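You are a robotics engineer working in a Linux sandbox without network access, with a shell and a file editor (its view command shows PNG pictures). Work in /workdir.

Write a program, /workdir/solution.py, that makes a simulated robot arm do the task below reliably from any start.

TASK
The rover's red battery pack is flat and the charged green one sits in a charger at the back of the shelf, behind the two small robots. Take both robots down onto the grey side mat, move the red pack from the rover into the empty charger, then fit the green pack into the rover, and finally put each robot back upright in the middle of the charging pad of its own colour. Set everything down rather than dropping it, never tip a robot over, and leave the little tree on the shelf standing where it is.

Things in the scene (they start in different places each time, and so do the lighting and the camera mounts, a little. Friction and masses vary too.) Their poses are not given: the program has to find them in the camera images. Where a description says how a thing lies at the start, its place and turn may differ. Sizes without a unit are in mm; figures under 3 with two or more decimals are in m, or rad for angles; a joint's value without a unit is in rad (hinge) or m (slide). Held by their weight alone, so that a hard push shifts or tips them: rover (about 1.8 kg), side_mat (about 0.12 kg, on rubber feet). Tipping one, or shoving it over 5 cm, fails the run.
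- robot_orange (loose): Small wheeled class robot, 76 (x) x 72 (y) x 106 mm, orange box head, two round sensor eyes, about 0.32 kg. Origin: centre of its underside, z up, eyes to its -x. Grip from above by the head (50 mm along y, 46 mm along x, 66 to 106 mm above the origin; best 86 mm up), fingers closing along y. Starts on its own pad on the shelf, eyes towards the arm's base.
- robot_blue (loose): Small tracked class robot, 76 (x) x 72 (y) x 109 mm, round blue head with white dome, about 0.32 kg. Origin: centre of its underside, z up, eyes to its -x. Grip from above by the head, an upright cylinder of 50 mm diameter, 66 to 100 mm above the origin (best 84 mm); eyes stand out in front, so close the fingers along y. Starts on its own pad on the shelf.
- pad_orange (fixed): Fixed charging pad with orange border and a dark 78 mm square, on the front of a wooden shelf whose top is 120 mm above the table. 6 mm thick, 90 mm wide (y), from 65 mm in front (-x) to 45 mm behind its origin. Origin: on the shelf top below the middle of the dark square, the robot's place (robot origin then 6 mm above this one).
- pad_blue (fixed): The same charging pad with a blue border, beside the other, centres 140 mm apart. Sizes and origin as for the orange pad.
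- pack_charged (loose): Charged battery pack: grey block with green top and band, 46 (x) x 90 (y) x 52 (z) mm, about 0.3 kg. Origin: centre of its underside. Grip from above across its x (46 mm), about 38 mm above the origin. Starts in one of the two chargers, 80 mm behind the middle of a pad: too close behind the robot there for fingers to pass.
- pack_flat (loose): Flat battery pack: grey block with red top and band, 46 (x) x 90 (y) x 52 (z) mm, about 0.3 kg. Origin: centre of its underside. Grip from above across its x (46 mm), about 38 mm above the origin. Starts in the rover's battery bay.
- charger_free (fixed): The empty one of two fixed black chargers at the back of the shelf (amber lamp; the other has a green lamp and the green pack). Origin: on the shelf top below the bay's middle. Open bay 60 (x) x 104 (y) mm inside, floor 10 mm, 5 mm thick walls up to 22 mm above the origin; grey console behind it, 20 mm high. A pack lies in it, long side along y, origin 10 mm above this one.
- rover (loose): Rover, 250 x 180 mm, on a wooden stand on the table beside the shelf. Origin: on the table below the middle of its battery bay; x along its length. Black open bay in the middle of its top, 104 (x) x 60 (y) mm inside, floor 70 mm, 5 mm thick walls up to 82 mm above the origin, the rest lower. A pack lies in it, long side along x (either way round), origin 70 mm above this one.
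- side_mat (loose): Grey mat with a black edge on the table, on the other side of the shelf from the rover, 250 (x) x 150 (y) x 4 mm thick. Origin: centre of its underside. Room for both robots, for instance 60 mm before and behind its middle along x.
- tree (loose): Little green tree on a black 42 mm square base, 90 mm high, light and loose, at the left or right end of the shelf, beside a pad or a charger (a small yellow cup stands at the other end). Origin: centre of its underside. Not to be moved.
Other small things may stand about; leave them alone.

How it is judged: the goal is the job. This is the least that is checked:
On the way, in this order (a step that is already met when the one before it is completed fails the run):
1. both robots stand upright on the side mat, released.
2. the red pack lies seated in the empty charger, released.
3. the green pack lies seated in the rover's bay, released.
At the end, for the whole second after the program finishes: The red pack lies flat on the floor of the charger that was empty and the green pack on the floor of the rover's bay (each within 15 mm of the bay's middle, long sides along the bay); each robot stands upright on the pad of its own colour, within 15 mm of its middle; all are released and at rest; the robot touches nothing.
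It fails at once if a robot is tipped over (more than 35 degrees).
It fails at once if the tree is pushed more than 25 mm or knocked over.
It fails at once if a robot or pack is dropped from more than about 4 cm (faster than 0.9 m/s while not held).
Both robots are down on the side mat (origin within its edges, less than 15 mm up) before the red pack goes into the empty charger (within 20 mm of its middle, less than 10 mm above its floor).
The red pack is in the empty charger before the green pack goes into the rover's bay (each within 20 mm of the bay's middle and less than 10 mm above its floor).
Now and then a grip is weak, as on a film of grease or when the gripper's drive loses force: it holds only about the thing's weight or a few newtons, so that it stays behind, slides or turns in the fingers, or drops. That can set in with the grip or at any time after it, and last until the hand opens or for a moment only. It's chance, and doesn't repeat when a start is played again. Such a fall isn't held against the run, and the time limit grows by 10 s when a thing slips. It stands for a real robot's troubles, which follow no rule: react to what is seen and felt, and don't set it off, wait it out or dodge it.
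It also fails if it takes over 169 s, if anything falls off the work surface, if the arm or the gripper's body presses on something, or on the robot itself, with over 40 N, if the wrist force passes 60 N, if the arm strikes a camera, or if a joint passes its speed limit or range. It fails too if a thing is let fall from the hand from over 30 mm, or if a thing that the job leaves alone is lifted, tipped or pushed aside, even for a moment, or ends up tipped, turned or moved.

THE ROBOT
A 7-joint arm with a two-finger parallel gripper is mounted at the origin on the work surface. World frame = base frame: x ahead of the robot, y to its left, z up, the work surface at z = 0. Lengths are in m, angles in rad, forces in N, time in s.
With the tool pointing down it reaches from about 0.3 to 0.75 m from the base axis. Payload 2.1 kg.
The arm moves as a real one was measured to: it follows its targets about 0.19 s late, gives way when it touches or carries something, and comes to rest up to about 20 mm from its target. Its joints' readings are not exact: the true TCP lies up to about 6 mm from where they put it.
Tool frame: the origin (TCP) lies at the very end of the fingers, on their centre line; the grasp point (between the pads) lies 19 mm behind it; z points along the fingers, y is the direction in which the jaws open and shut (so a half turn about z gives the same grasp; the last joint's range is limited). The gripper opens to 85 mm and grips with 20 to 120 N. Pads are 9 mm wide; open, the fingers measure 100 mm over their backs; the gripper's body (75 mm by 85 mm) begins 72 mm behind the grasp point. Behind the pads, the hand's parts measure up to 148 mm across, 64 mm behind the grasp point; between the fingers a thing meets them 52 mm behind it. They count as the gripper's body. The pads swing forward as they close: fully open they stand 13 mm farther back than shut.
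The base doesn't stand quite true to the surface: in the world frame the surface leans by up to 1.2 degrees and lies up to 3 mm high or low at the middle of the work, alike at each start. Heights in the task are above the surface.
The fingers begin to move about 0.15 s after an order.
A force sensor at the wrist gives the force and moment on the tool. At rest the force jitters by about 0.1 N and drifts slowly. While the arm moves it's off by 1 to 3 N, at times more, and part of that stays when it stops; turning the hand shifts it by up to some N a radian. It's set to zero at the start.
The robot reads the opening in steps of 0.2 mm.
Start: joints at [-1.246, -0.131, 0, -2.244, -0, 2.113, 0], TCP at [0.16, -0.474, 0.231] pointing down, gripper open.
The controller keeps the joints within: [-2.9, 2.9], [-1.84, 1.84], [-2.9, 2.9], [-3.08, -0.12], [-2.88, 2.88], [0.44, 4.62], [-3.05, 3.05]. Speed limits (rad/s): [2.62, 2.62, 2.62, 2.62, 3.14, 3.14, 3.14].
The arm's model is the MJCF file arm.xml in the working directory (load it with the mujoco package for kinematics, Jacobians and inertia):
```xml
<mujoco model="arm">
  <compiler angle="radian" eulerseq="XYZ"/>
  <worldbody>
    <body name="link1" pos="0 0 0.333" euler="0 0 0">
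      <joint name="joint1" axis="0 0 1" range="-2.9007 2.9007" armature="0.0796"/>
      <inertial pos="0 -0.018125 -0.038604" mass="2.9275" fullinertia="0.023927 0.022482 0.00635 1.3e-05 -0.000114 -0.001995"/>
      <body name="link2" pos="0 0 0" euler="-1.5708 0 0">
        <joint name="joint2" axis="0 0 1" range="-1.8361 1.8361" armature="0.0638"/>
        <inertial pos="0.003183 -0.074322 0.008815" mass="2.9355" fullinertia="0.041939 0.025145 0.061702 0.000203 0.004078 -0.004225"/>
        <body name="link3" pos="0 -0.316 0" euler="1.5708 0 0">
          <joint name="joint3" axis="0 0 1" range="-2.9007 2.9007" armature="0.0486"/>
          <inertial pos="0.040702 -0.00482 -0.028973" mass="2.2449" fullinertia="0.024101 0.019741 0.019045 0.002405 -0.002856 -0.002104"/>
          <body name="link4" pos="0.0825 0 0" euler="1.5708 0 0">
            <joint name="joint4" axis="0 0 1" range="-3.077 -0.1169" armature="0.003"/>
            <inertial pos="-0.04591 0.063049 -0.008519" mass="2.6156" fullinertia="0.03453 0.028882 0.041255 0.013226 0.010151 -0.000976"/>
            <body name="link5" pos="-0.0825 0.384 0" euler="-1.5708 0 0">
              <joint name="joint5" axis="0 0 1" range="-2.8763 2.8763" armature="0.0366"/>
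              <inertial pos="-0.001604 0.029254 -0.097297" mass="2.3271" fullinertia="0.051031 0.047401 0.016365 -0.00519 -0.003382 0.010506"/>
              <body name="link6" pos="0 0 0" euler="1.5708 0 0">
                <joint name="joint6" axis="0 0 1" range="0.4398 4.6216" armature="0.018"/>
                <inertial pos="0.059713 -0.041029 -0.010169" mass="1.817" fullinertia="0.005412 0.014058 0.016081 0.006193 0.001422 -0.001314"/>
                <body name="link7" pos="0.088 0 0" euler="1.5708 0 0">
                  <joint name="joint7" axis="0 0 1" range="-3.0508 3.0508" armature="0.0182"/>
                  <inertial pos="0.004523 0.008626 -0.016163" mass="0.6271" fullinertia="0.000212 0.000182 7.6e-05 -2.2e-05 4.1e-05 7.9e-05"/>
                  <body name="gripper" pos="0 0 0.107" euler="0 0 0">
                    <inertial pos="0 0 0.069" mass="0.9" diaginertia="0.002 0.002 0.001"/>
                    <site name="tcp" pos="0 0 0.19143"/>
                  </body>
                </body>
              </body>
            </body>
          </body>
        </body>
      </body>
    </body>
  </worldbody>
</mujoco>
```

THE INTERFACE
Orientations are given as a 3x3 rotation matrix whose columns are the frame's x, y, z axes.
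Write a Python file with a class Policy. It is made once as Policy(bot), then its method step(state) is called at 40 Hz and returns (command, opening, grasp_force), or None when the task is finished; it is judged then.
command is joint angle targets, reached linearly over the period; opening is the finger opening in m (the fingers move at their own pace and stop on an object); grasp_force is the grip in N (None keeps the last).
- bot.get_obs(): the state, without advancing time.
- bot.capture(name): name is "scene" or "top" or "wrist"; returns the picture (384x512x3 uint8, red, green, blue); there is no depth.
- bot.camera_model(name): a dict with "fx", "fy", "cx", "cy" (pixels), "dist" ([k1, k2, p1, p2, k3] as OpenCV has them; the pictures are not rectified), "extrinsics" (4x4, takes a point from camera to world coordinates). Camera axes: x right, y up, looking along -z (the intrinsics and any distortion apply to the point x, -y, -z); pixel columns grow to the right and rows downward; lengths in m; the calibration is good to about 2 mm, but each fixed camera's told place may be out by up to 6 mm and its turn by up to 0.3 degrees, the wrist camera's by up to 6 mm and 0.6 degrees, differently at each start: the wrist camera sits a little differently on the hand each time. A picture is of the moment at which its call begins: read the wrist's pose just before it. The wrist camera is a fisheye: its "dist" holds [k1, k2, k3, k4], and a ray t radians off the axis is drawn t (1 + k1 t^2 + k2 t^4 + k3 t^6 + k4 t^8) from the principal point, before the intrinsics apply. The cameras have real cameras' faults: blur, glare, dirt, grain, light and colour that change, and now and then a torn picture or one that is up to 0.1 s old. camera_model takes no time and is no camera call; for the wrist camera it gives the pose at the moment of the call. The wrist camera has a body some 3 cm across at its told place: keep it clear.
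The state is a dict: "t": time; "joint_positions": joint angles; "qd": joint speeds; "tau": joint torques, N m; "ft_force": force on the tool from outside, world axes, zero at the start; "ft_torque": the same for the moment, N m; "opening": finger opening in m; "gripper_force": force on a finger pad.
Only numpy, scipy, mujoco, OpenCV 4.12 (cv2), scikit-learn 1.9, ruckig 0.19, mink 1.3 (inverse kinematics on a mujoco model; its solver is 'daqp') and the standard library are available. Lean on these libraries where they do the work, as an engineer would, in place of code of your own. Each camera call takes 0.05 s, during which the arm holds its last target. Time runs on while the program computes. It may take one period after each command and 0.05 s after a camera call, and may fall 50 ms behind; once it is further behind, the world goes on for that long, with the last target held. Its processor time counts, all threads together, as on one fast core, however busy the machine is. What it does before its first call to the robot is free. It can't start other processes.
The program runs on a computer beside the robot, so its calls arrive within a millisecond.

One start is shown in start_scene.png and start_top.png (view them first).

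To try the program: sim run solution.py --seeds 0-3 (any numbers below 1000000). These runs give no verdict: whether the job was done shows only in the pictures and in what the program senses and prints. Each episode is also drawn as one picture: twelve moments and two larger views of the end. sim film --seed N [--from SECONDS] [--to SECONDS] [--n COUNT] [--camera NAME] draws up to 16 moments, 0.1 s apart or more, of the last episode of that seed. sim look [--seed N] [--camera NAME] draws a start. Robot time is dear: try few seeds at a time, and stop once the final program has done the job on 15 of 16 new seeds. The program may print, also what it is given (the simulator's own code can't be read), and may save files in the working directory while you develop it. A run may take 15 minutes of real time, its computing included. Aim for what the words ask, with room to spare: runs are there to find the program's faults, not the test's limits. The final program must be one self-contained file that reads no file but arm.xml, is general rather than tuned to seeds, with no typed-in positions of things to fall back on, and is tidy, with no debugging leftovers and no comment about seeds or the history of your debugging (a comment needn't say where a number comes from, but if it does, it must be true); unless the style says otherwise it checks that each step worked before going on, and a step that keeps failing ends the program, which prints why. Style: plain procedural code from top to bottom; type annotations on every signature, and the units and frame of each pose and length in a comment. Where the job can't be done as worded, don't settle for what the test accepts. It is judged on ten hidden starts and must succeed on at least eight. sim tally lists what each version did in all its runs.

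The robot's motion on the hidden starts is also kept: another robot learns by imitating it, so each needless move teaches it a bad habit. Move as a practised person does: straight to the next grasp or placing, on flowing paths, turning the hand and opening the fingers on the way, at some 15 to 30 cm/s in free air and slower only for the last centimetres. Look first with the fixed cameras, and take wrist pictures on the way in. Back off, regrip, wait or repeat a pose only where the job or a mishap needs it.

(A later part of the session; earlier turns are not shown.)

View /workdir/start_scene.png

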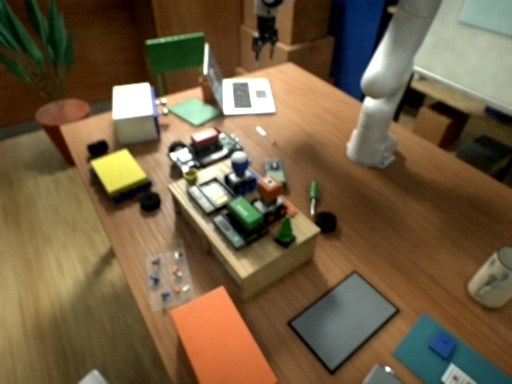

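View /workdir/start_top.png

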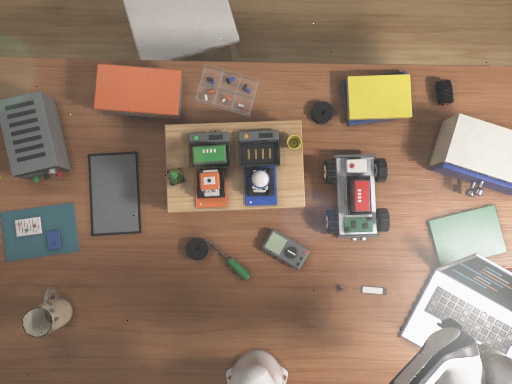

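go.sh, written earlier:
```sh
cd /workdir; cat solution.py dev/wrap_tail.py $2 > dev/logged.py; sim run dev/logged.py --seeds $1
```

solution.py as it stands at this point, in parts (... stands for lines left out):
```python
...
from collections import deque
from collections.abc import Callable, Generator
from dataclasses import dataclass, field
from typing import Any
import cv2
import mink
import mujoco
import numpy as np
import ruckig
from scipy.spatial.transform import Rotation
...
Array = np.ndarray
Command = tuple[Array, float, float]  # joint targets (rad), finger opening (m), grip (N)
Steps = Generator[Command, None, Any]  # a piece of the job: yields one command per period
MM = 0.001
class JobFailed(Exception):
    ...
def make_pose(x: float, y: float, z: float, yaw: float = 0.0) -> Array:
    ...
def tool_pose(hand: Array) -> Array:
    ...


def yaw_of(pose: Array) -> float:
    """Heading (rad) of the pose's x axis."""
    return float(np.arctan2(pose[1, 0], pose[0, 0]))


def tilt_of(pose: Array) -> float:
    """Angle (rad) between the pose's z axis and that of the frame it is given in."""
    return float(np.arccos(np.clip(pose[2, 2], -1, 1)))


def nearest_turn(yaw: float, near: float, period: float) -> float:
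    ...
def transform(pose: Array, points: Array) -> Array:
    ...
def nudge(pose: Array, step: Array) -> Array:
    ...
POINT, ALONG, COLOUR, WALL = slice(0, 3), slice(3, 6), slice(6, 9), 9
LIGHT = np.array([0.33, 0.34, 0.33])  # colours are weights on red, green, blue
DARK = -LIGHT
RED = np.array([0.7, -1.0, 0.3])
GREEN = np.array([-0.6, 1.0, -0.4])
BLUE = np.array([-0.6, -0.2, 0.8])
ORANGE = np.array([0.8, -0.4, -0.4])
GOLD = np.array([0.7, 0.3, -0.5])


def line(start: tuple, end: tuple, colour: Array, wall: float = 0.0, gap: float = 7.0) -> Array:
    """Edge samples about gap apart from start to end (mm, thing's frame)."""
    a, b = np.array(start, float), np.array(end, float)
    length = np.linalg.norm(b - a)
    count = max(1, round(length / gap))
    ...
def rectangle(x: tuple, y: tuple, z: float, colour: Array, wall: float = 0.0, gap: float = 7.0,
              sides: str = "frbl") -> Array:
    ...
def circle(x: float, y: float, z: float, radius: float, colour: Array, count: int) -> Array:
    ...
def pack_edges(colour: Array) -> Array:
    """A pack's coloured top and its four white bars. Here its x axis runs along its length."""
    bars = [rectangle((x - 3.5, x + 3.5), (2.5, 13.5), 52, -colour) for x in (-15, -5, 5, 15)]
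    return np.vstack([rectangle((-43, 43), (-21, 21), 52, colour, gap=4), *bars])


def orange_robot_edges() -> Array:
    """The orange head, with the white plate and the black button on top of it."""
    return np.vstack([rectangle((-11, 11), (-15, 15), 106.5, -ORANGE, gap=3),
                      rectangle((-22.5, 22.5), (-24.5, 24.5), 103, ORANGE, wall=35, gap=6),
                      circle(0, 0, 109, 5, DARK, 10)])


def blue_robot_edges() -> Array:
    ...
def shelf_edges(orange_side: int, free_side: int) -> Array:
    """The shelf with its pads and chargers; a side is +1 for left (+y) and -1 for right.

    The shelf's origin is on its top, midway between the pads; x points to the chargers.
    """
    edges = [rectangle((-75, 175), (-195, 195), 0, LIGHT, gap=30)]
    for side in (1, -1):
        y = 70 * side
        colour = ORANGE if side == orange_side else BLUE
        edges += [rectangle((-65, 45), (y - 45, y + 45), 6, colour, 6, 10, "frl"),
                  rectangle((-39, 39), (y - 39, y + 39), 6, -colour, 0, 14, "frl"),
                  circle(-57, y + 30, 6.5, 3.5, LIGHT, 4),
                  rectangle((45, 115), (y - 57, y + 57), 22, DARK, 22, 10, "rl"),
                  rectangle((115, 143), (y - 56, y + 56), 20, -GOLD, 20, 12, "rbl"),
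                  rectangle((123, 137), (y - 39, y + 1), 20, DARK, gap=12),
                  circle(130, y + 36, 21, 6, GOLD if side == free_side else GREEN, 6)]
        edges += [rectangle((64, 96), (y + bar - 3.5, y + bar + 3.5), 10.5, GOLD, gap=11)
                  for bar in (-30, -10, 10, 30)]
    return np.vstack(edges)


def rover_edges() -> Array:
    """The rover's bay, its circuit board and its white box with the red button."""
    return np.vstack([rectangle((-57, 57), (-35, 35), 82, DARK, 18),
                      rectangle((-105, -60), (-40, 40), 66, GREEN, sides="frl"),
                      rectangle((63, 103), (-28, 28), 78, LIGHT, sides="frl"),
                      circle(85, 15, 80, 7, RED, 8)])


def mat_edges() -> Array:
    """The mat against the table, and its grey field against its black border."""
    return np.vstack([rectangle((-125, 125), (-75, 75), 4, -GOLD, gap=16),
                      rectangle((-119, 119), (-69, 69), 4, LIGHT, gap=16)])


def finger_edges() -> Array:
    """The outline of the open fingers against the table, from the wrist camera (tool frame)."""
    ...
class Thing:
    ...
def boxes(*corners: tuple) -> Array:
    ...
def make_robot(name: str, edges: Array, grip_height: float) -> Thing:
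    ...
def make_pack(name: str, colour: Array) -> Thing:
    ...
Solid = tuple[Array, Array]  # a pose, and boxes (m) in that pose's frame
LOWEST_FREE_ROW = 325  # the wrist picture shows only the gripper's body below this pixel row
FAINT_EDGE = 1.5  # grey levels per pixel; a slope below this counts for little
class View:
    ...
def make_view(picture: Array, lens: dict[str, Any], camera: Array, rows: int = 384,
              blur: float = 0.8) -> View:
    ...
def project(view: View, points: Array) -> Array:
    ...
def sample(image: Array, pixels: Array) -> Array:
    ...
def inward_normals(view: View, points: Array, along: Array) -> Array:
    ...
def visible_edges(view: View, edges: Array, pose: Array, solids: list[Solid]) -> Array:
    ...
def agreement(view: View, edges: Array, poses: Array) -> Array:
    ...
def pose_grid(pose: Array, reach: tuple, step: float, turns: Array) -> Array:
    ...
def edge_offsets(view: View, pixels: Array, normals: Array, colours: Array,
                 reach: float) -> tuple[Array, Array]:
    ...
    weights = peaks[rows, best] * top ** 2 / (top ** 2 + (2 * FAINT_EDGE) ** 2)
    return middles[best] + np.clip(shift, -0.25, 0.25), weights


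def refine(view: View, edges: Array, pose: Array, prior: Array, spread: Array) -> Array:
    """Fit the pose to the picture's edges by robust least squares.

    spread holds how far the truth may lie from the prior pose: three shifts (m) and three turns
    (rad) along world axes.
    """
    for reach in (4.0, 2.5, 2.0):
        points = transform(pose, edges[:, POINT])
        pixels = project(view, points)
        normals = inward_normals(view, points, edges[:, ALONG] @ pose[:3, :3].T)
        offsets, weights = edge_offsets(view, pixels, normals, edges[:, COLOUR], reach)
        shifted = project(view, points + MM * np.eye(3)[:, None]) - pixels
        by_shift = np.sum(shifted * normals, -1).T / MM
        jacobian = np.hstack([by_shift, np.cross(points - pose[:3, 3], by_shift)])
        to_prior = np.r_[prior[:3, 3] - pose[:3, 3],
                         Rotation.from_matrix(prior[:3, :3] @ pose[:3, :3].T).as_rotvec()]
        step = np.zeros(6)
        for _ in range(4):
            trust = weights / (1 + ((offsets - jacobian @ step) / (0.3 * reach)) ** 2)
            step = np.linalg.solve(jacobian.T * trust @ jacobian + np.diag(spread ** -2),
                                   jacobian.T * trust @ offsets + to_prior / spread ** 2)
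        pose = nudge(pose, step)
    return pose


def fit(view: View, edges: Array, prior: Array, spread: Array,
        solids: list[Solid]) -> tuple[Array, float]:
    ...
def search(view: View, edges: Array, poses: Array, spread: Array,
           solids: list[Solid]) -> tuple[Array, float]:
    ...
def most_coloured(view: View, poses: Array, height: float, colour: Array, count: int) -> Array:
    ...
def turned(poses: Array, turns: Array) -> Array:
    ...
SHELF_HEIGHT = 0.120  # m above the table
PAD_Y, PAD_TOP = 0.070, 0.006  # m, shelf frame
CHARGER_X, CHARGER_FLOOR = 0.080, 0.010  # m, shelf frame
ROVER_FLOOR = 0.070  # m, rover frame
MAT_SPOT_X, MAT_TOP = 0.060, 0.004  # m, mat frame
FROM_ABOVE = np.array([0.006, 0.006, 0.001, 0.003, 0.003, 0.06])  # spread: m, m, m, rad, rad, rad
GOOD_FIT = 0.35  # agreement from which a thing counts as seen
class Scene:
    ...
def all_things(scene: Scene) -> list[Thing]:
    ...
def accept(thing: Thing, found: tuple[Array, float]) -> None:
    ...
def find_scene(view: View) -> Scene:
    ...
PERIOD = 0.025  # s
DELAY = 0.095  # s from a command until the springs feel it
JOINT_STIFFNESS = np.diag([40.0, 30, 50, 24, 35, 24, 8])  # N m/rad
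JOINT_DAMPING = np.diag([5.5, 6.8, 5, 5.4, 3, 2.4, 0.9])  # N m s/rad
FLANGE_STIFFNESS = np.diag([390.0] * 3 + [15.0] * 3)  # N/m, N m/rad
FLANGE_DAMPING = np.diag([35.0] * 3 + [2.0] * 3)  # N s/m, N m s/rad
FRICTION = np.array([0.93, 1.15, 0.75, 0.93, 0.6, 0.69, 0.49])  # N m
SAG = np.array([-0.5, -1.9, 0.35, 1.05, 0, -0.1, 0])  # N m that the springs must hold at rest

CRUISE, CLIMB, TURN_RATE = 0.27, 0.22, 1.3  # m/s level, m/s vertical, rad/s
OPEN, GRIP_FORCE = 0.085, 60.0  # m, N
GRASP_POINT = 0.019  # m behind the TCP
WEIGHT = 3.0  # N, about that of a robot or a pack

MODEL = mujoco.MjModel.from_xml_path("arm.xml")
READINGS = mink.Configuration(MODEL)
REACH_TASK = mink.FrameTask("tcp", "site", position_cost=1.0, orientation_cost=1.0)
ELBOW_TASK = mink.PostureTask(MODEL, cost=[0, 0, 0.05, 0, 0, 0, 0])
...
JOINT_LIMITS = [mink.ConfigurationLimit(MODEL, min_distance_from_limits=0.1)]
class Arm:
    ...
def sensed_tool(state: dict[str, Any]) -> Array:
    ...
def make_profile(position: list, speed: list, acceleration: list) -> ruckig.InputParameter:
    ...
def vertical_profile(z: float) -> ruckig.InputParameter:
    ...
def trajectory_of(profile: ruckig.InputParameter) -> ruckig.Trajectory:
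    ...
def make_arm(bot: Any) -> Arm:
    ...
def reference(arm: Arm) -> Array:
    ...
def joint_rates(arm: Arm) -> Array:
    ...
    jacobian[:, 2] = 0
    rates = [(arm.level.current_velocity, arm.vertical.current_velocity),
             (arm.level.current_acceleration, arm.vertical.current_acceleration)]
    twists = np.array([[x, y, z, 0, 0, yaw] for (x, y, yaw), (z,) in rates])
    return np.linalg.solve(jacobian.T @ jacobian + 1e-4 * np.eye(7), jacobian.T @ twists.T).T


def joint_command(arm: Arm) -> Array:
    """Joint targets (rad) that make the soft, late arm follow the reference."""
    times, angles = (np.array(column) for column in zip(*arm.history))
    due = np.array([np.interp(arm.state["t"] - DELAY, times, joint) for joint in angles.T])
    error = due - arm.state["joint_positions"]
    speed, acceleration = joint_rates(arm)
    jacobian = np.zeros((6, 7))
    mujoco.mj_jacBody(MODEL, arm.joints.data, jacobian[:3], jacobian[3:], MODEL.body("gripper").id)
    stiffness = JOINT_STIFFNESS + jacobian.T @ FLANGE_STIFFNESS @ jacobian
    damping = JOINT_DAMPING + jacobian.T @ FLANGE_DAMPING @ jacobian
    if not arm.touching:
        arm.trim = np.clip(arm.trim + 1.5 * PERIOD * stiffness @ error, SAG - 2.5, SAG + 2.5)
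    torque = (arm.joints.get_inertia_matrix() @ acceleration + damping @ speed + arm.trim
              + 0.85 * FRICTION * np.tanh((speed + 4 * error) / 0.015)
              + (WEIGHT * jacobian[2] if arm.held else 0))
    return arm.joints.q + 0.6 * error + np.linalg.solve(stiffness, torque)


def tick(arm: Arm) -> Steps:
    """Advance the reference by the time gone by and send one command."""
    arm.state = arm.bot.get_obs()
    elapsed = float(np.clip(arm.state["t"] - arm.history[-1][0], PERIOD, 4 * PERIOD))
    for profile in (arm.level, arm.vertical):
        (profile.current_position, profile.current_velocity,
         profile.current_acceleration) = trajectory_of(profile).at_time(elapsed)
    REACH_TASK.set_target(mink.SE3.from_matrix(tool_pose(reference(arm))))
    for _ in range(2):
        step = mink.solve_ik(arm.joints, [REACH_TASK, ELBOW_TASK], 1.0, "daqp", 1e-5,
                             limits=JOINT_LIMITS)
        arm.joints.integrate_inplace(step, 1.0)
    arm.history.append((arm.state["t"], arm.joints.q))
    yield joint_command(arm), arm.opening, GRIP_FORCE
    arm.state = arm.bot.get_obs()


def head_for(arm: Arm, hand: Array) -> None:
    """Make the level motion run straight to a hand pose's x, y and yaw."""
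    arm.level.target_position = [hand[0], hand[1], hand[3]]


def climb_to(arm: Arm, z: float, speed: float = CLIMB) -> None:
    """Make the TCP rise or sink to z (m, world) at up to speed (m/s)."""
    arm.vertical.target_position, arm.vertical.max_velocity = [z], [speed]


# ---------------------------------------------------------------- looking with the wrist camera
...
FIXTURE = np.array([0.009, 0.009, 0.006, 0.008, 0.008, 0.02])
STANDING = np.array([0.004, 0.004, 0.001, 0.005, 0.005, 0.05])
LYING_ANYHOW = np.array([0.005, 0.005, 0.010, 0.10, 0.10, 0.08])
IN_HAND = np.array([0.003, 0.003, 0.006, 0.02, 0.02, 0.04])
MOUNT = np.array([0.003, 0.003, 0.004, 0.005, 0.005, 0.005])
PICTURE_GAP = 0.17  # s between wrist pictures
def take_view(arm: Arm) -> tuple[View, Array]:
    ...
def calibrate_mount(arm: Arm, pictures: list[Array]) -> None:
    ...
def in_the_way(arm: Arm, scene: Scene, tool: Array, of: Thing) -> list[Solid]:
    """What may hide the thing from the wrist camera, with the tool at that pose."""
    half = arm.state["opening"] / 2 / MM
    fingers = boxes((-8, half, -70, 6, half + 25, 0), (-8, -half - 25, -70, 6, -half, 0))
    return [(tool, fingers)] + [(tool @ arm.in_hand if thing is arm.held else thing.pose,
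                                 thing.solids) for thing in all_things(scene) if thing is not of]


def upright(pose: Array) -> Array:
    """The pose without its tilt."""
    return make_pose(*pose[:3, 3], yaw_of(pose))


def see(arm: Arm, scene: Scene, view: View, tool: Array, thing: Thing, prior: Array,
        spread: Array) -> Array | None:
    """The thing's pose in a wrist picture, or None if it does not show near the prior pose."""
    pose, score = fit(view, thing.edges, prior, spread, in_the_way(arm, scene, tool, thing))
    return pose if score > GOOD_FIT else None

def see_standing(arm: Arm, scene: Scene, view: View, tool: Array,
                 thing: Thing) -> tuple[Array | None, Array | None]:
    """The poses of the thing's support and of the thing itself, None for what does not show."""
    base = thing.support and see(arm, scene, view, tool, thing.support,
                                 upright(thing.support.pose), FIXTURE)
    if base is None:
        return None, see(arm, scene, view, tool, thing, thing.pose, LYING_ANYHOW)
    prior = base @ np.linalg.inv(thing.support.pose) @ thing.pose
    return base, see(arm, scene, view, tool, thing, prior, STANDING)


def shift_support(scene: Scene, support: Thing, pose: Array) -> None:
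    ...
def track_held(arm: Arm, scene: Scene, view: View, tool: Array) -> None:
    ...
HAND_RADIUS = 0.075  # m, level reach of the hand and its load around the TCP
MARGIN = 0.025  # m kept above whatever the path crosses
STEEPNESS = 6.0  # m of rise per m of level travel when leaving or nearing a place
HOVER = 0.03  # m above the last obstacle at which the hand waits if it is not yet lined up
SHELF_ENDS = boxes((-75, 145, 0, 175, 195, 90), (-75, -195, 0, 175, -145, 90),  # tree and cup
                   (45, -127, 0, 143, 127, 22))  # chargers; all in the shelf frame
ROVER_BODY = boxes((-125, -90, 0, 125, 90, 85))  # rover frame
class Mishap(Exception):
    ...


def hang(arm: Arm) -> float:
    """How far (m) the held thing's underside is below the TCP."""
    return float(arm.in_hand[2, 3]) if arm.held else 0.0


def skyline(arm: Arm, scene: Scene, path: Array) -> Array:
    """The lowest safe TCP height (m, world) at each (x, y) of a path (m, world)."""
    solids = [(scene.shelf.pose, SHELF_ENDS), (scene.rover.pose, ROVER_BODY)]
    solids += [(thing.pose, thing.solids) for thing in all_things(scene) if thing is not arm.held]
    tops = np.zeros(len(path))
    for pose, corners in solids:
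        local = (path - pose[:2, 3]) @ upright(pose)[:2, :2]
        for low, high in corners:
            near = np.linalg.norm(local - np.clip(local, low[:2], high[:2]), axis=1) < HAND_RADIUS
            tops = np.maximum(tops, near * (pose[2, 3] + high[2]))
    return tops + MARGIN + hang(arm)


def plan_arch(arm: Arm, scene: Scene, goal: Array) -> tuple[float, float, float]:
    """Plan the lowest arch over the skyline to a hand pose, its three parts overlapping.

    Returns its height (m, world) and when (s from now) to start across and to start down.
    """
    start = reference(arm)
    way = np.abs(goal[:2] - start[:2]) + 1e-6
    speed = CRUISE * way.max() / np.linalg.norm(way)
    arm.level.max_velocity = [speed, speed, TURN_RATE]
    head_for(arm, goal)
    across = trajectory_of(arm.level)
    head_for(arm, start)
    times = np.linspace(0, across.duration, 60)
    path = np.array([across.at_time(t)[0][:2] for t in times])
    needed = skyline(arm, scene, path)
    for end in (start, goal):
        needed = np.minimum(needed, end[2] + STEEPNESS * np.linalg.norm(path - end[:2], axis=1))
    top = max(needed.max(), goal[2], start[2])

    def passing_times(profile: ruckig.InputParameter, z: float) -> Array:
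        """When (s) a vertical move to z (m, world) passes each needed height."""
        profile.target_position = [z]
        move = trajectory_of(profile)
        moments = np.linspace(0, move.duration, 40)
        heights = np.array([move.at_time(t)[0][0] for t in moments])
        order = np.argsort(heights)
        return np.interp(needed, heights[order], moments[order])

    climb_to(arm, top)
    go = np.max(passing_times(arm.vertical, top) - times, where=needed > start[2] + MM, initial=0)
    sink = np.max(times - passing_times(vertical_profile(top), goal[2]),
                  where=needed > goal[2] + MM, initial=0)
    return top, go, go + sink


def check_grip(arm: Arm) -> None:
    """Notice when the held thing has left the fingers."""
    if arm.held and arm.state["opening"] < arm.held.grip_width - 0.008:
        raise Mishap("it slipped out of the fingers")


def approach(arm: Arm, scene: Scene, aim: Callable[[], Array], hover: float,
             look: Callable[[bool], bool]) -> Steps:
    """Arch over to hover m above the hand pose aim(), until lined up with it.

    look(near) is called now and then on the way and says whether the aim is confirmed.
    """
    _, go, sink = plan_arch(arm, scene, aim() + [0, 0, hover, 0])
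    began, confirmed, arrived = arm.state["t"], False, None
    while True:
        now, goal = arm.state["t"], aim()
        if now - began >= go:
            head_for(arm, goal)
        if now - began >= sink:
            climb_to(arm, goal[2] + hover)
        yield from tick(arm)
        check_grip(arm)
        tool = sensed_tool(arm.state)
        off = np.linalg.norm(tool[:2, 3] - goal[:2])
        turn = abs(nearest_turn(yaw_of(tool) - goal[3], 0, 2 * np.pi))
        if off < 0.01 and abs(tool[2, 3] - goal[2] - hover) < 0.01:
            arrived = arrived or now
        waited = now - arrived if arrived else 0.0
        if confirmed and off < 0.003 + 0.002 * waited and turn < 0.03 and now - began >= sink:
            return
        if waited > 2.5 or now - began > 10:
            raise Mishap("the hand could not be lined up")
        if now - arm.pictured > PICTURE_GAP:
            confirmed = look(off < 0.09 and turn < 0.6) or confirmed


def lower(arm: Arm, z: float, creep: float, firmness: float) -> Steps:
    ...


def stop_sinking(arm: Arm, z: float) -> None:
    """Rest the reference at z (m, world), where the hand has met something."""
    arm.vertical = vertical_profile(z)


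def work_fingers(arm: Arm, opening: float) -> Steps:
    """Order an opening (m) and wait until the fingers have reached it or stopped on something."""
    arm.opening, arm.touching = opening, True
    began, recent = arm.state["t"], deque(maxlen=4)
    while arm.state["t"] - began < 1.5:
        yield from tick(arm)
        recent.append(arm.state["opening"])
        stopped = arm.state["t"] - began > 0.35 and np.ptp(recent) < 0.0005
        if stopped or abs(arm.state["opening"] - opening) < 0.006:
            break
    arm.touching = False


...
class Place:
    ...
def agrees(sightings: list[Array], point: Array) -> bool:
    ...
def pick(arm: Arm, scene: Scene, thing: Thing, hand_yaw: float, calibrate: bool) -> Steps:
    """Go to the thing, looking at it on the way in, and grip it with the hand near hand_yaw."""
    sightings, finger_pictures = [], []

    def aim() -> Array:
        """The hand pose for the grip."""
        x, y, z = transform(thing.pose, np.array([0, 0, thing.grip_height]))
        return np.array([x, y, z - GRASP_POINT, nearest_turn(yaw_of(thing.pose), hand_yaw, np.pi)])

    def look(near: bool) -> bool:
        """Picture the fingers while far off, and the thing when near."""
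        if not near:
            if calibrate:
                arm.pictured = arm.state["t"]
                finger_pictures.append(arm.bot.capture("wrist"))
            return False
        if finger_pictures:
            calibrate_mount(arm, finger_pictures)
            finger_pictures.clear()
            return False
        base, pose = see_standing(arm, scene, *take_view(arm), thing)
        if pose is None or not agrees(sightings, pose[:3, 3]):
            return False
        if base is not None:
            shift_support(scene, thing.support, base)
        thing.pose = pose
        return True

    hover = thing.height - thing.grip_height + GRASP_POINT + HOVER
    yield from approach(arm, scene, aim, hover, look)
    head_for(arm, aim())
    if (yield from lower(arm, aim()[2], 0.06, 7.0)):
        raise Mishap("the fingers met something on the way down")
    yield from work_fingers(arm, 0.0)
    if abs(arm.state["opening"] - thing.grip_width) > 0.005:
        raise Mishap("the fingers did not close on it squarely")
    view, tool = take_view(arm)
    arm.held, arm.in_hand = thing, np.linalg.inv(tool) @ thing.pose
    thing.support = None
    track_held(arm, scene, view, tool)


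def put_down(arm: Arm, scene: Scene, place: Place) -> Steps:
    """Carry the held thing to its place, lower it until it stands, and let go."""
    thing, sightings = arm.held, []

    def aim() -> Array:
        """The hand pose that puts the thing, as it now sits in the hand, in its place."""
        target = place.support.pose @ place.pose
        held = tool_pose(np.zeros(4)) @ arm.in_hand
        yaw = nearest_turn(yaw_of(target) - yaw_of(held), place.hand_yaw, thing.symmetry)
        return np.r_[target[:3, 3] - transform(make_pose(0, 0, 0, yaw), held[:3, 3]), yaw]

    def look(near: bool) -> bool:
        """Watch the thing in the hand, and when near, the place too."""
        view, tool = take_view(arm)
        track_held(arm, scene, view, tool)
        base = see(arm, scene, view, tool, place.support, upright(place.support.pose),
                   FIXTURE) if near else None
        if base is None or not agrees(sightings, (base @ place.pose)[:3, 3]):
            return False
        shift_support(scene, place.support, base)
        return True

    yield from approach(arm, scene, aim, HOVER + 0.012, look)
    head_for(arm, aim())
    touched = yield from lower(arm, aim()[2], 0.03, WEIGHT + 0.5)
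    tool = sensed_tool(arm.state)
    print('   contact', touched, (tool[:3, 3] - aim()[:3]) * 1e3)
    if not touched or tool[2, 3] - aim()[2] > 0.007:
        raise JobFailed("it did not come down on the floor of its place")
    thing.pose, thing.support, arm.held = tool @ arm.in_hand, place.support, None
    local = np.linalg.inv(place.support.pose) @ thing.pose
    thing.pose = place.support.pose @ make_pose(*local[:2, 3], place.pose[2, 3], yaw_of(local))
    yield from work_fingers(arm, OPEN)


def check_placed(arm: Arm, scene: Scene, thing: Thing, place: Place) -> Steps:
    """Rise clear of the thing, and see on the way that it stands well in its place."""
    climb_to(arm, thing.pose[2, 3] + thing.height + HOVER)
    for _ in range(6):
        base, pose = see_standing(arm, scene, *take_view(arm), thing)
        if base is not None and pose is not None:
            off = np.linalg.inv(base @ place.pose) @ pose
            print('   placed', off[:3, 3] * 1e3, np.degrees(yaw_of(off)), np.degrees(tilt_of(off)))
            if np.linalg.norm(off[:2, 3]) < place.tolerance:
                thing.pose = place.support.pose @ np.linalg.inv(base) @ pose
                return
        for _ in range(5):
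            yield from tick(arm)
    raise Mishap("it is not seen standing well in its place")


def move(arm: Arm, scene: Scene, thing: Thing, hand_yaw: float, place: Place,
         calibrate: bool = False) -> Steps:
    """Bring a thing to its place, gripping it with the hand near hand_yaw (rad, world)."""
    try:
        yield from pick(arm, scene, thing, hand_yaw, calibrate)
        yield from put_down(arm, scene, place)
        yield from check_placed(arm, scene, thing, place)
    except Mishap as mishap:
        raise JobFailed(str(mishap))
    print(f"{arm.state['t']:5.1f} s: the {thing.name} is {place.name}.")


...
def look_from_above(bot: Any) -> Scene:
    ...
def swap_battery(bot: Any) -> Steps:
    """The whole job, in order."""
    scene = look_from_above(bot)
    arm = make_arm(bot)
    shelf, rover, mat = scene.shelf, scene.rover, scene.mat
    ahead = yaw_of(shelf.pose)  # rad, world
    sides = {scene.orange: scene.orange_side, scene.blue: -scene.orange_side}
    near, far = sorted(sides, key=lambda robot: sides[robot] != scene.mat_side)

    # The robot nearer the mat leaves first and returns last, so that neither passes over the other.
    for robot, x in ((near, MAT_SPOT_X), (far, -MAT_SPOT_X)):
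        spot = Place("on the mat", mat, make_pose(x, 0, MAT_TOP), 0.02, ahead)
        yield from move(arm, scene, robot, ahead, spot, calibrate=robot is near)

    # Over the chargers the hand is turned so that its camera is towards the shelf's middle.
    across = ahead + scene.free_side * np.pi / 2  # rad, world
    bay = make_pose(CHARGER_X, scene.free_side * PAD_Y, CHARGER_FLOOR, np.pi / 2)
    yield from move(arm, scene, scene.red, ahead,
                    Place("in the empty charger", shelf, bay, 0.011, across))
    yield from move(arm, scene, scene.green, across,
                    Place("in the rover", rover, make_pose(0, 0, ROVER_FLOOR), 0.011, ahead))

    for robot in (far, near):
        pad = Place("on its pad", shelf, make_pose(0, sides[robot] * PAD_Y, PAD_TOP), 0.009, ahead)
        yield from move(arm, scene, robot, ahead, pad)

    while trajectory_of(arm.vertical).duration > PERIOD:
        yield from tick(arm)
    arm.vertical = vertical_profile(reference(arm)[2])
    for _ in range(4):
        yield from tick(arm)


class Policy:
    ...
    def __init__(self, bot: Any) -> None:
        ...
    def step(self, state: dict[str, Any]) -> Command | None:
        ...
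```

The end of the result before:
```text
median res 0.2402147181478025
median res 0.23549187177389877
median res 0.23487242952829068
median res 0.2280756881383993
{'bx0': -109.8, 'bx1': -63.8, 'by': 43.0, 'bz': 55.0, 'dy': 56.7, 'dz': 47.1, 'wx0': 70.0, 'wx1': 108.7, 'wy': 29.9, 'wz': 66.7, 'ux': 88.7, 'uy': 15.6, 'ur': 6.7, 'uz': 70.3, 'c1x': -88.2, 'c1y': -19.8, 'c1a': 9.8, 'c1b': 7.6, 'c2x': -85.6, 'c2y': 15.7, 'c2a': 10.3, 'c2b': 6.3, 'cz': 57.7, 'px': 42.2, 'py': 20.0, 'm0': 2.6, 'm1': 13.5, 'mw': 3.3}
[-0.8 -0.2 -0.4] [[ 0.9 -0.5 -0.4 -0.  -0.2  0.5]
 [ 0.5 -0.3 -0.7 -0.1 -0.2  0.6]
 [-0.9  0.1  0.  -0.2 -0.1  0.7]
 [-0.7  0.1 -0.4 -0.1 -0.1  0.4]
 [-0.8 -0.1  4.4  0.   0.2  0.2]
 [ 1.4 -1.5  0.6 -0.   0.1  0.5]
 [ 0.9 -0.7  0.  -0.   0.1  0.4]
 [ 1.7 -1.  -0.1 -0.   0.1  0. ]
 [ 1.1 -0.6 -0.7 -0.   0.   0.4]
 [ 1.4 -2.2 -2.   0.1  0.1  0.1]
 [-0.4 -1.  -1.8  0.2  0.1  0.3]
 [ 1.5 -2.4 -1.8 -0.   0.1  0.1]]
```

```bash
cd /workdir; cat > dev/ed.py <<'E'
s=open('/workdir/solution.py').read()
def rep(a,b):
    global s
    assert s.count(a)==1,(s.count(a),a);s=s.replace(a,b)
def between(a,b,new):
    global s
    i=s.index(a);j=s.index(b,i+1);s=s[:i]+new+s[j:]
def save(): open('/workdir/solution.py','w').write(s)
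E
cat > dev/e1.py <<'E'
from ed import *
rep('GOLD = np.array([0.7, 0.3, -0.5])','GOLD = np.array([0.7, 0.3, -0.5])\nSTEEL = np.array([-0.1, 0.4, 0.7])')
rep('(x - 3.5, x + 3.5), (2.5, 13.5)','(x - 3.3, x + 3.3), (2.5, 13.5)')
rep('(-43, 43), (-21, 21)','(-42, 42), (-20, 20)')
rep('wall=35, gap=6),','35, 6, "rbl"),')
rep('''                  for bar in (-30, -10, 10, 30)]
''','''                  for bar in (-30, -10, 10, 30)]
        edges += [rectangle((-27, 27), (y + bar - 2.5, y + bar + 2.5), 6.5, GOLD, gap=14)
                  for bar in (-22, 22)]
''')
between('def rover_edges','def mat_edges','''def rover_edges() -> Array:
    """The rover's bay and deck, its circuit board, and its white box with the red button."""
    return np.vstack([rectangle((-57, 57), (-35, 35), 82, DARK),
                      rectangle((-105, 105), (-56.7, 56.7), 47, STEEL, gap=14, sides="rl"),
                      rectangle((-110, -64), (-43, 43), 55, GREEN),
                      rectangle((-96, -76), (9.5, 22), 58, -GREEN, 3),
                      rectangle((70, 109), (-30, 30), 67, LIGHT, sides="rbl"),
                      circle(88.7, 15.6, 70, 6.7, RED, 8)])


''')
rep('''def tilt_of''','''def upright(pose: Array) -> Array:
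    """The pose without its tilt."""
    return make_pose(*pose[:3, 3], yaw_of(pose))


def tilt_of''')
between('''def upright(pose: Array) -> Array:
    """The pose without its tilt."""
    return make_pose(*pose[:3, 3], yaw_of(pose))


def see(''','def see(','')
rep('''    spread holds how far the truth may lie from the prior pose: three shifts (m) and three turns
    (rad) along world axes.
    """
''','''    spread holds how far the truth may lie from the prior pose stood upright: three shifts (m)
    and three turns (rad) along world axes.
    """
    prior = upright(prior)
''')
rep('''    base = thing.support and see(arm, scene, view, tool, thing.support,
                                 upright(thing.support.pose), FIXTURE)''','''    base = thing.support and see(arm, scene, view, tool, thing.support, thing.support.pose, FIXTURE)''')
rep('''def tick(arm: Arm) -> Steps:
    """Advance the reference by the time gone by and send one command."""''','''def tick(arm: Arm, lead: float = 0.0) -> Steps:
    """Advance the reference by the time gone by and send one command.

    The command runs lead s ahead, which evens out the hold of a camera call after it.
    """''')
rep('yield joint_command(arm), arm','yield joint_command(arm, lead), arm')
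rep('def joint_command(arm: Arm) ->','def joint_command(arm: Arm, lead: float) ->')
rep('late arm follow the reference."""','late arm follow the reference, lead s ahead."""')
rep('arm.joints.q + 0.6 * error','arm.joints.q + lead * speed + 0.6 * error')
between('def climb_to','# ----','''def climb_to(arm: Arm, z: float, speed: float = CLIMB, arrival: float = 0.0) -> None:
    """Make the TCP go to z (m, world) at up to speed, arriving at a velocity (m/s, upwards)."""
    arm.vertical.target_position, arm.vertical.target_velocity = [z], [arrival]
    arm.vertical.max_velocity = [speed]


def settle(arm: Arm) -> Steps:
    """Let the present motion run to its end."""
    while max(trajectory_of(arm.level).duration, trajectory_of(arm.vertical).duration) > PERIOD:
        yield from tick(arm)
    for _ in range(round(DELAY / PERIOD) + 1):
        yield from tick(arm)


''')
between('def hang','def skyline','''def underside(thing: Thing, pose: Array) -> float:
    """The height (m) of the thing's lowest corner, in the frame that its pose is given in."""
    low, high = thing.solids[0]
    return float(pose[2, 3] + np.minimum(pose[2, :3] * low, pose[2, :3] * high).sum())


def hang(arm: Arm) -> float:
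    """How far (m) the held thing reaches below the TCP."""
    return -underside(arm.held, tool_pose(np.zeros(4)) @ arm.in_hand) if arm.held else 0.0


''')
between('def approach','def work_fingers','''def approach(arm: Arm, scene: Scene, aim: Callable[[], Array], hover: float, slack: float,
             look: Callable[[bool], bool]) -> Steps:
    """Arch over towards hover m above the hand pose aim(), until within slack m of its line.

    look(near) is called now and then on the way and says whether the aim is confirmed.
    """
    go, sink = plan_arch(arm, scene, aim() + [0, 0, hover, 0])
    began, confirmed, arrived = arm.state["t"], False, None
    while True:
        now, goal = arm.state["t"], aim()
        if now - began >= go:
            head_for(arm, goal)
        if now - began >= sink:
            climb_to(arm, goal[2] + hover)
        picture_due = now - arm.pictured > PICTURE_GAP
        yield from tick(arm, PERIOD if picture_due else 0.0)
        check_grip(arm)
        tool = sensed_tool(arm.state)
        off = np.linalg.norm(tool[:2, 3] - goal[:2])
        turn = abs(nearest_turn(yaw_of(tool) - goal[3], 0, 2 * np.pi))
        if confirmed and off < slack and turn < 0.05 and now - began >= sink:
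            return
        if off < 0.01 and abs(tool[2, 3] - goal[2] - hover) < 0.01:
            arrived = arrived or now
        if now - (arrived or now) > 2.5 or now - began > 10:
            raise Mishap("the hand could not be lined up")
        if picture_due:
            confirmed = look(off < 0.13 and turn < 0.7) or confirmed


def lower(arm: Arm, z: float, firmness: float, feel: bool) -> Steps:
    """Sink to z (m, world), or if feel is set, creep through z until something is touched.

    Stops at a rise in force of firmness N, or when the hand lags; returns whether it did.
    """
    felt = deque([arm.state["ft_force"][2]], maxlen=16)
    climb_to(arm, z + 0.007 if feel else z, arrival=-CREEP if feel else 0.0)
    while True:
        if trajectory_of(arm.vertical).duration < 1.5 * PERIOD:
            if not feel or arm.touching:
                return False
            climb_to(arm, z - 0.015, CREEP)
            arm.touching = True
        yield from tick(arm)
        check_grip(arm)
        felt.append(arm.state["ft_force"][2])
        height = sensed_tool(arm.state)[2, 3]
        lag = height - reference(arm)[2] + DELAY * arm.vertical.current_velocity[0]
        if min(felt[-1], felt[-2]) - np.median(felt) > firmness or lag > 0.012:
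            arm.vertical = vertical_profile(height)
            return True


''')
rep('''goal: Array) -> tuple[float, float, float]:
    """Plan the lowest arch over the skyline to a hand pose, its three parts overlapping.

    Returns its height (m, world) and when (s from now) to start across and to start down.''','''goal: Array) -> tuple[float, float]:
    """Start up an arch over the skyline to a hand pose; up, across and down overlap.

    Returns when (s from now) to start across and when to start down.''')
rep('top = max(needed.max(), goal[2], start[2])','top = max(needed.max(), goal[2] + 0.015, start[2])')
rep('return top, go, go + sink','return go, go + sink')
rep('CRUISE, CLIMB, TURN_RATE = 0.27, 0.22, 1.3  # m/s level, m/s vertical, rad/s','CRUISE, CLIMB, CREEP = 0.27, 0.22, 0.03  # m/s: level, vertical, into contact\nTURN_RATE = 1.3  # rad/s')
rep('''        stopped = arm.state["t"] - began > 0.35 and np.ptp(recent) < 0.0005
        if stopped or abs(arm.state["opening"] - opening) < 0.006:''','''        stopped = arm.state["t"] - began > 0.4 and np.ptp(recent) < 0.0005
        squeezing = opening < recent[-1] and arm.state["gripper_force"] > 0.8 * GRIP_FORCE
        if stopped or squeezing or abs(recent[-1] - opening) < 0.012:''')
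between('''        if not near:
            if calibrate''','        base, pose = see_standing','''        if calibrate and len(finger_pictures) < 6:
            arm.pictured = arm.state["t"]
            finger_pictures.append(arm.bot.capture("wrist"))
            if len(finger_pictures) == 6:
                calibrate_mount(arm, finger_pictures)
            return False
        if not near:
            return False
''')
rep('approach(arm, scene, aim, hover, look)','approach(arm, scene, aim, hover, 0.012, look)')
rep('lower(arm, aim()[2], 0.06, 7.0)','lower(arm, aim()[2], 7.0, feel=False)')
rep('''    view, tool = take_view(arm)
    arm.held, arm.in_hand = thing, np.linalg.inv(tool) @ thing.pose
    thing.support = None
    track_held(arm, scene, view, tool)
''','''    arm.held, arm.in_hand = thing, np.linalg.inv(sensed_tool(arm.state)) @ thing.pose
    thing.support = None
''')
rep('''        return np.r_[target[:3, 3] - transform(make_pose(0, 0, 0, yaw), held[:3, 3]), yaw]''','''        x, y, _ = target[:3, 3] - transform(make_pose(0, 0, 0, yaw), held[:3, 3])
        return np.array([x, y, target[2, 3] + hang(arm), yaw])''')
rep('''        base = see(arm, scene, view, tool, place.support, upright(place.support.pose),
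                   FIXTURE) if near else None
''','''        if not near:
            return False
        base = see(arm, scene, view, tool, place.support, place.support.pose, FIXTURE)
''')
rep('HOVER + 0.012, look)','HOVER + 0.012, 0.006, look)')
rep('lower(arm, aim()[2], 0.03, WEIGHT + 0.5)','lower(arm, aim()[2], WEIGHT + 0.5, feel=True)')
rep("tool[2, 3] - aim()[2] > 0.007","tool[2, 3] - aim()[2] > 0.008")
between('    while trajectory_of(arm.vertical).duration > PERIOD:','class Policy','    yield from settle(arm)\n\n\n')
rep('''    print(f"{arm.state['t']:5.1f} s: the''','''    print(f"{arm.state['t']:.1f} s: the''')
rep('''        raise JobFailed(str(mishap))''','''        arm.opening = OPEN
        for _ in range(30):
            yield from tick(arm)
        take_view(arm)
        raise JobFailed(str(mishap))''')
save()
E
python dev/e1.py; sed -i '1a np.set_printoptions(precision=1,suppress=True)' dev/wrap_tail.py; time bash dev/go.sh 1-4
```

```text
seed 1: stopped at 108.01 s: the program stopped with an error, or used up its computing time (108.01 s, 0.63 s of it while the program computed)
  peaks (forces smoothed over 0.04 s; joint_speed as a share of its limit): {'wrist_N': 8.11, 'joint_speed': 0.61}
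  printed:
    Traceback (most recent call last):
      File "/workdir/dev/logged.py", line 1071, in step
        else: s.save()
              ~~~~~~^^
      File "/workdir/dev/logged.py", line 1063, in save
        _pk.dump(_L,open(f'data/run_{s.id}.pkl','wb'))
        ~~~~~~~~^^^^^^^^^^^^^^^^^^^^^^^^^^^^^^^^^^^^^^
    OSError: [Errno 27] File too large
    log 27753
       contact True [ 0.5 -0.   2.6]
       placed [-2.2 -0.9 -2.1] 0.09175669603110602 0.1653505476398207
    12.1 s: the blue robot is on the mat.
       contact True [ 0.6 -0.2 -0.5]
       placed [ 3.8 -2.1  0.9] -0.14301529220903592 0.014215645831738241
    35.9 s: the orange robot is on the mat.
       contact True [-0.   0.1 -0.3]
       placed [-1.1 -0.7 -0.3] 0.053073332077485824 0.45896241298924856
    59.4 s: the red pack is in the empty charger.
       contact True [-0.2 -0.1  3. ]
       placed [ 1.5 -0.3  1.7] -179.94140575374024 0.17227280630909964
    82.5 s: the green pack is in the rover.
       contact True [-0.1  0.5 -2.3]
       placed [ 2.4  0.  -0.3] -0.005536956484802209 0.14002257589274342
    96.6 s: the orange robot is on its pad.
       contact True [-0.1 -0.1 -2.1]
       placed [-1.2 -1.  -2. ] 0.07702688509434967 0.1544940858273755
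    107.0 s: the blue robot is on its pad.
seed 2: stopped at 56.58 s: the program stopped with an error, or used up its computing time (56.58 s, 0.63 s of it while the program computed)
  peaks (forces smoothed over 0.04 s; joint_speed as a share of its limit): {'wrist_N': 7.05, 'joint_speed': 0.39}
  printed:
    Traceback (most recent call last):
      File "/workdir/dev/logged.py", line 1065, in step
        try: r=_P.step(s,st)
               ~~~~~~~^^^^^^
      File "/workdir/dev/logged.py", line 1033, in step
        return next(self.job, None)
      File "/workdir/dev/logged.py", line 1012, in swap_battery
        yield from move(arm, scene, scene.red, ahead,
      File "/workdir/dev/logged.py", line 974, in move
        yield from pick(arm, scene, thing, hand_yaw, calibrate)
      File "/workdir/dev/logged.py", line 908, in pick
        if (yield from lower(arm, aim()[2], 7.0, feel=False)):
            ^^^^^^^^^^^^^^^^^^^^^^^^^^^^^^^^^^^^^^^^^^^^^^^^
      File "/workdir/dev/logged.py", line 831, in lower
        yield from tick(arm)
      File "/workdir/dev/logged.py", line 606, in tick
        profile.current_acceleration) = trajectory_of(profile).at_time(elapsed)
                                        ~~~~~~~~~~~~~^^^^^^^^^
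      File "/workdir/dev/logged.py", line 547, in trajectory_of
        ruckig.Ruckig(profile.degrees_of_freedom).calculate(profile, trajectory)
        ~~~~~~~~~~~~~~~~~~~~~~~~~~~~~~~~~~~~~~~~~~~~~~~~~~~^^^^^^^^^^^^^^^^^^^^^
    ruckig.RuckigError: 
    [ruckig] error in step 2 in dof: 0 for t sync: 0.027835 input: 
    inp.synchronization = Synchronization.Phase
    inp.current_position = [0.5761910158875866, 0.3487391537835686, 0.08333502465092926]
    inp.current_velocity = [0.001065206157955913, -0.001065205117010497, 0.004427512019402581]
    inp.current_acceleration = [-0.07654171336098285, 0.07654167596312378, -0.1294110327735662]
    inp.target_position = [0.5762008986396587, 0.3487292710459532, 0.08338451313515753]
    inp.target_velocity = [0, 0, 0]
    inp.target_acceleration = [0, 0, 0]
    inp.max_velocity = [0.2691276143969421, 0.2691276143969421, 1.3]
    inp.max_acceleration = [0.55, 0.55, 3]
    inp.max_jerk = [2.75, 2.75, 15]
    inp.max_position = [inf, inf, inf]
    inp.min_position = [-inf, -inf, -inf]
    
    log 12790
       contact True [-0.2  0.4 -3.8]
       placed [-3.1 -2.  -0.1] 0.024354403847364224 0.29881240691205624
    25.2 s: the blue robot is on the mat.
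       contact True [ 0.   0.3 -0.1]
       placed [ 1.6 -2.8 -0. ] -2.318409214530629 0.14942154308564104
    52.4 s: the orange robot is on the mat.
seed 3: stopped at 39.81 s: the program stopped with an error, or used up its computing time (39.81 s, 0.63 s of it while the program computed)
  peaks (forces smoothed over 0.04 s; joint_speed as a share of its limit): {'wrist_N': 7.81, 'joint_speed': 0.59}
  printed:
    Traceback (most recent call last):
      File "/workdir/dev/logged.py", line 1065, in step
        try: r=_P.step(s,st)
               ~~~~~~~^^^^^^
      File "/workdir/dev/logged.py", line 1033, in step
        return next(self.job, None)
      File "/workdir/dev/logged.py", line 1012, in swap_battery
        yield from move(arm, scene, scene.red, ahead,
      File "/workdir/dev/logged.py", line 975, in move
        yield from put_down(arm, scene, place)
      File "/workdir/dev/logged.py", line 943, in put_down
        touched = yield from lower(arm, aim()[2], WEIGHT + 0.5, feel=True)
                  ^^^^^^^^^^^^^^^^^^^^^^^^^^^^^^^^^^^^^^^^^^^^^^^^^^^^^^^^
      File "/workdir/dev/logged.py", line 831, in lower
        yield from tick(arm)
      File "/workdir/dev/logged.py", line 606, in tick
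        profile.current_acceleration) = trajectory_of(profile).at_time(elapsed)
                                        ~~~~~~~~~~~~~^^^^^^^^^
      File "/workdir/dev/logged.py", line 547, in trajectory_of
        ruckig.Ruckig(profile.degrees_of_freedom).calculate(profile, trajectory)
        ~~~~~~~~~~~~~~~~~~~~~~~~~~~~~~~~~~~~~~~~~~~~~~~~~~~^^^^^^^^^^^^^^^^^^^^^
    ruckig.RuckigError: 
    [ruckig] error in step 2 in dof: 1 for t sync: 0.000000 input: 
    inp.synchronization = Synchronization.Phase
    inp.current_position = [0.6550977562334088, -0.02974521122771411, -1.575885017213435]
    inp.current_velocity = [2.032879073331435e-20, 1.781290441165218e-15, 1.248842461603029e-18]
    inp.current_acceleration = [0, -4.080346282927803e-14, 3.122502256758253e-17]
    inp.target_position = [0.6550977562334088, -0.02974521122771414, -1.575885017213435]
    inp.target_velocity = [0, 0, 0]
    inp.target_acceleration = [0, 0, 0]
    inp.max_velocity = [0.2604777026550034, 0.2604777026550034, 1.3]
    inp.max_acceleration = [0.55, 0.55, 3]
    inp.max_jerk = [2.75, 2.75, 15]
    inp.max_position = [inf, inf, inf]
    inp.min_position = [-inf, -inf, -inf]
    
    log 75303
       contact True [ 0.2 -0.2 -2.1]
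       placed [ 2.5 -3.3  0.5] 1.004830215794094 0.06805025128651608
    10.7 s: the orange robot is on the mat.
       contact True [-0.2  0.1  4.2]
       placed [ 0.4 -1.1 -1. ] 0.03638908736139561 0.04198124769361583
    32.3 s: the blue robot is on the mat.
seed 4: stopped at 125.87 s: the program stopped with an error, or used up its computing time (125.87 s, 0.62 s of it while the program computed)
  peaks (forces smoothed over 0.04 s; joint_speed as a share of its limit): {'wrist_N': 8.08, 'joint_speed': 0.34}
  printed:
    Traceback (most recent call last):
      File "/workdir/dev/logged.py", line 1071, in step
        else: s.save()
              ~~~~~~^^
      File "/workdir/dev/logged.py", line 1063, in save
        _pk.dump(_L,open(f'data/run_{s.id}.pkl','wb'))
        ~~~~~~~~^^^^^^^^^^^^^^^^^^^^^^^^^^^^^^^^^^^^^^
    OSError: [Errno 27] File too large
    log 08075
       contact True [-0.   0.6 -1. ]
       placed [ 0.5 -1.8  0.8] -0.1112569691911599 0.25459205167304194
    14.6 s: the orange robot is on the mat.
       contact True [ 0.   0.5 -1.3]
       placed [ 0.1  1.2 -1.4] 0.04479843250082621 0.05354715649001987
    29.7 s: the blue robot is on the mat.
       contact True [-0.2 -0.1  1.5]
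       placed [-0.8 -1.3  2.5] 179.52414569943033 0.45277557569188837
    85.7 s: the red pack is in the empty charger.
       contact True [0.  0.  3.2]
       placed [ 1.8 -1.1  1.8] 0.03991352243667405 0.43123102852016443
    97.3 s: the green pack is in the rover.
       contact True [-0.4  0.1 -3.9]
       placed [-0.6 -0.3 -2.2] 0.00011690117157595495 0.6334997498371702
    120.4 s: the blue robot is on its pad.
    Stopped at 125.8 s: it slipped out of the fingers.
seed 1 drawn, picture: /workdir/pics/film_22_1.png
seed 2 drawn, picture: /workdir/pics/film_22_2.png
seed 3 drawn, picture: /workdir/pics/film_22_3.png
seed 4 drawn, picture: /workdir/pics/film_22_4.png
4 run

real	4m59.198s
user	0m0.047s
sys	0m0.021s
```

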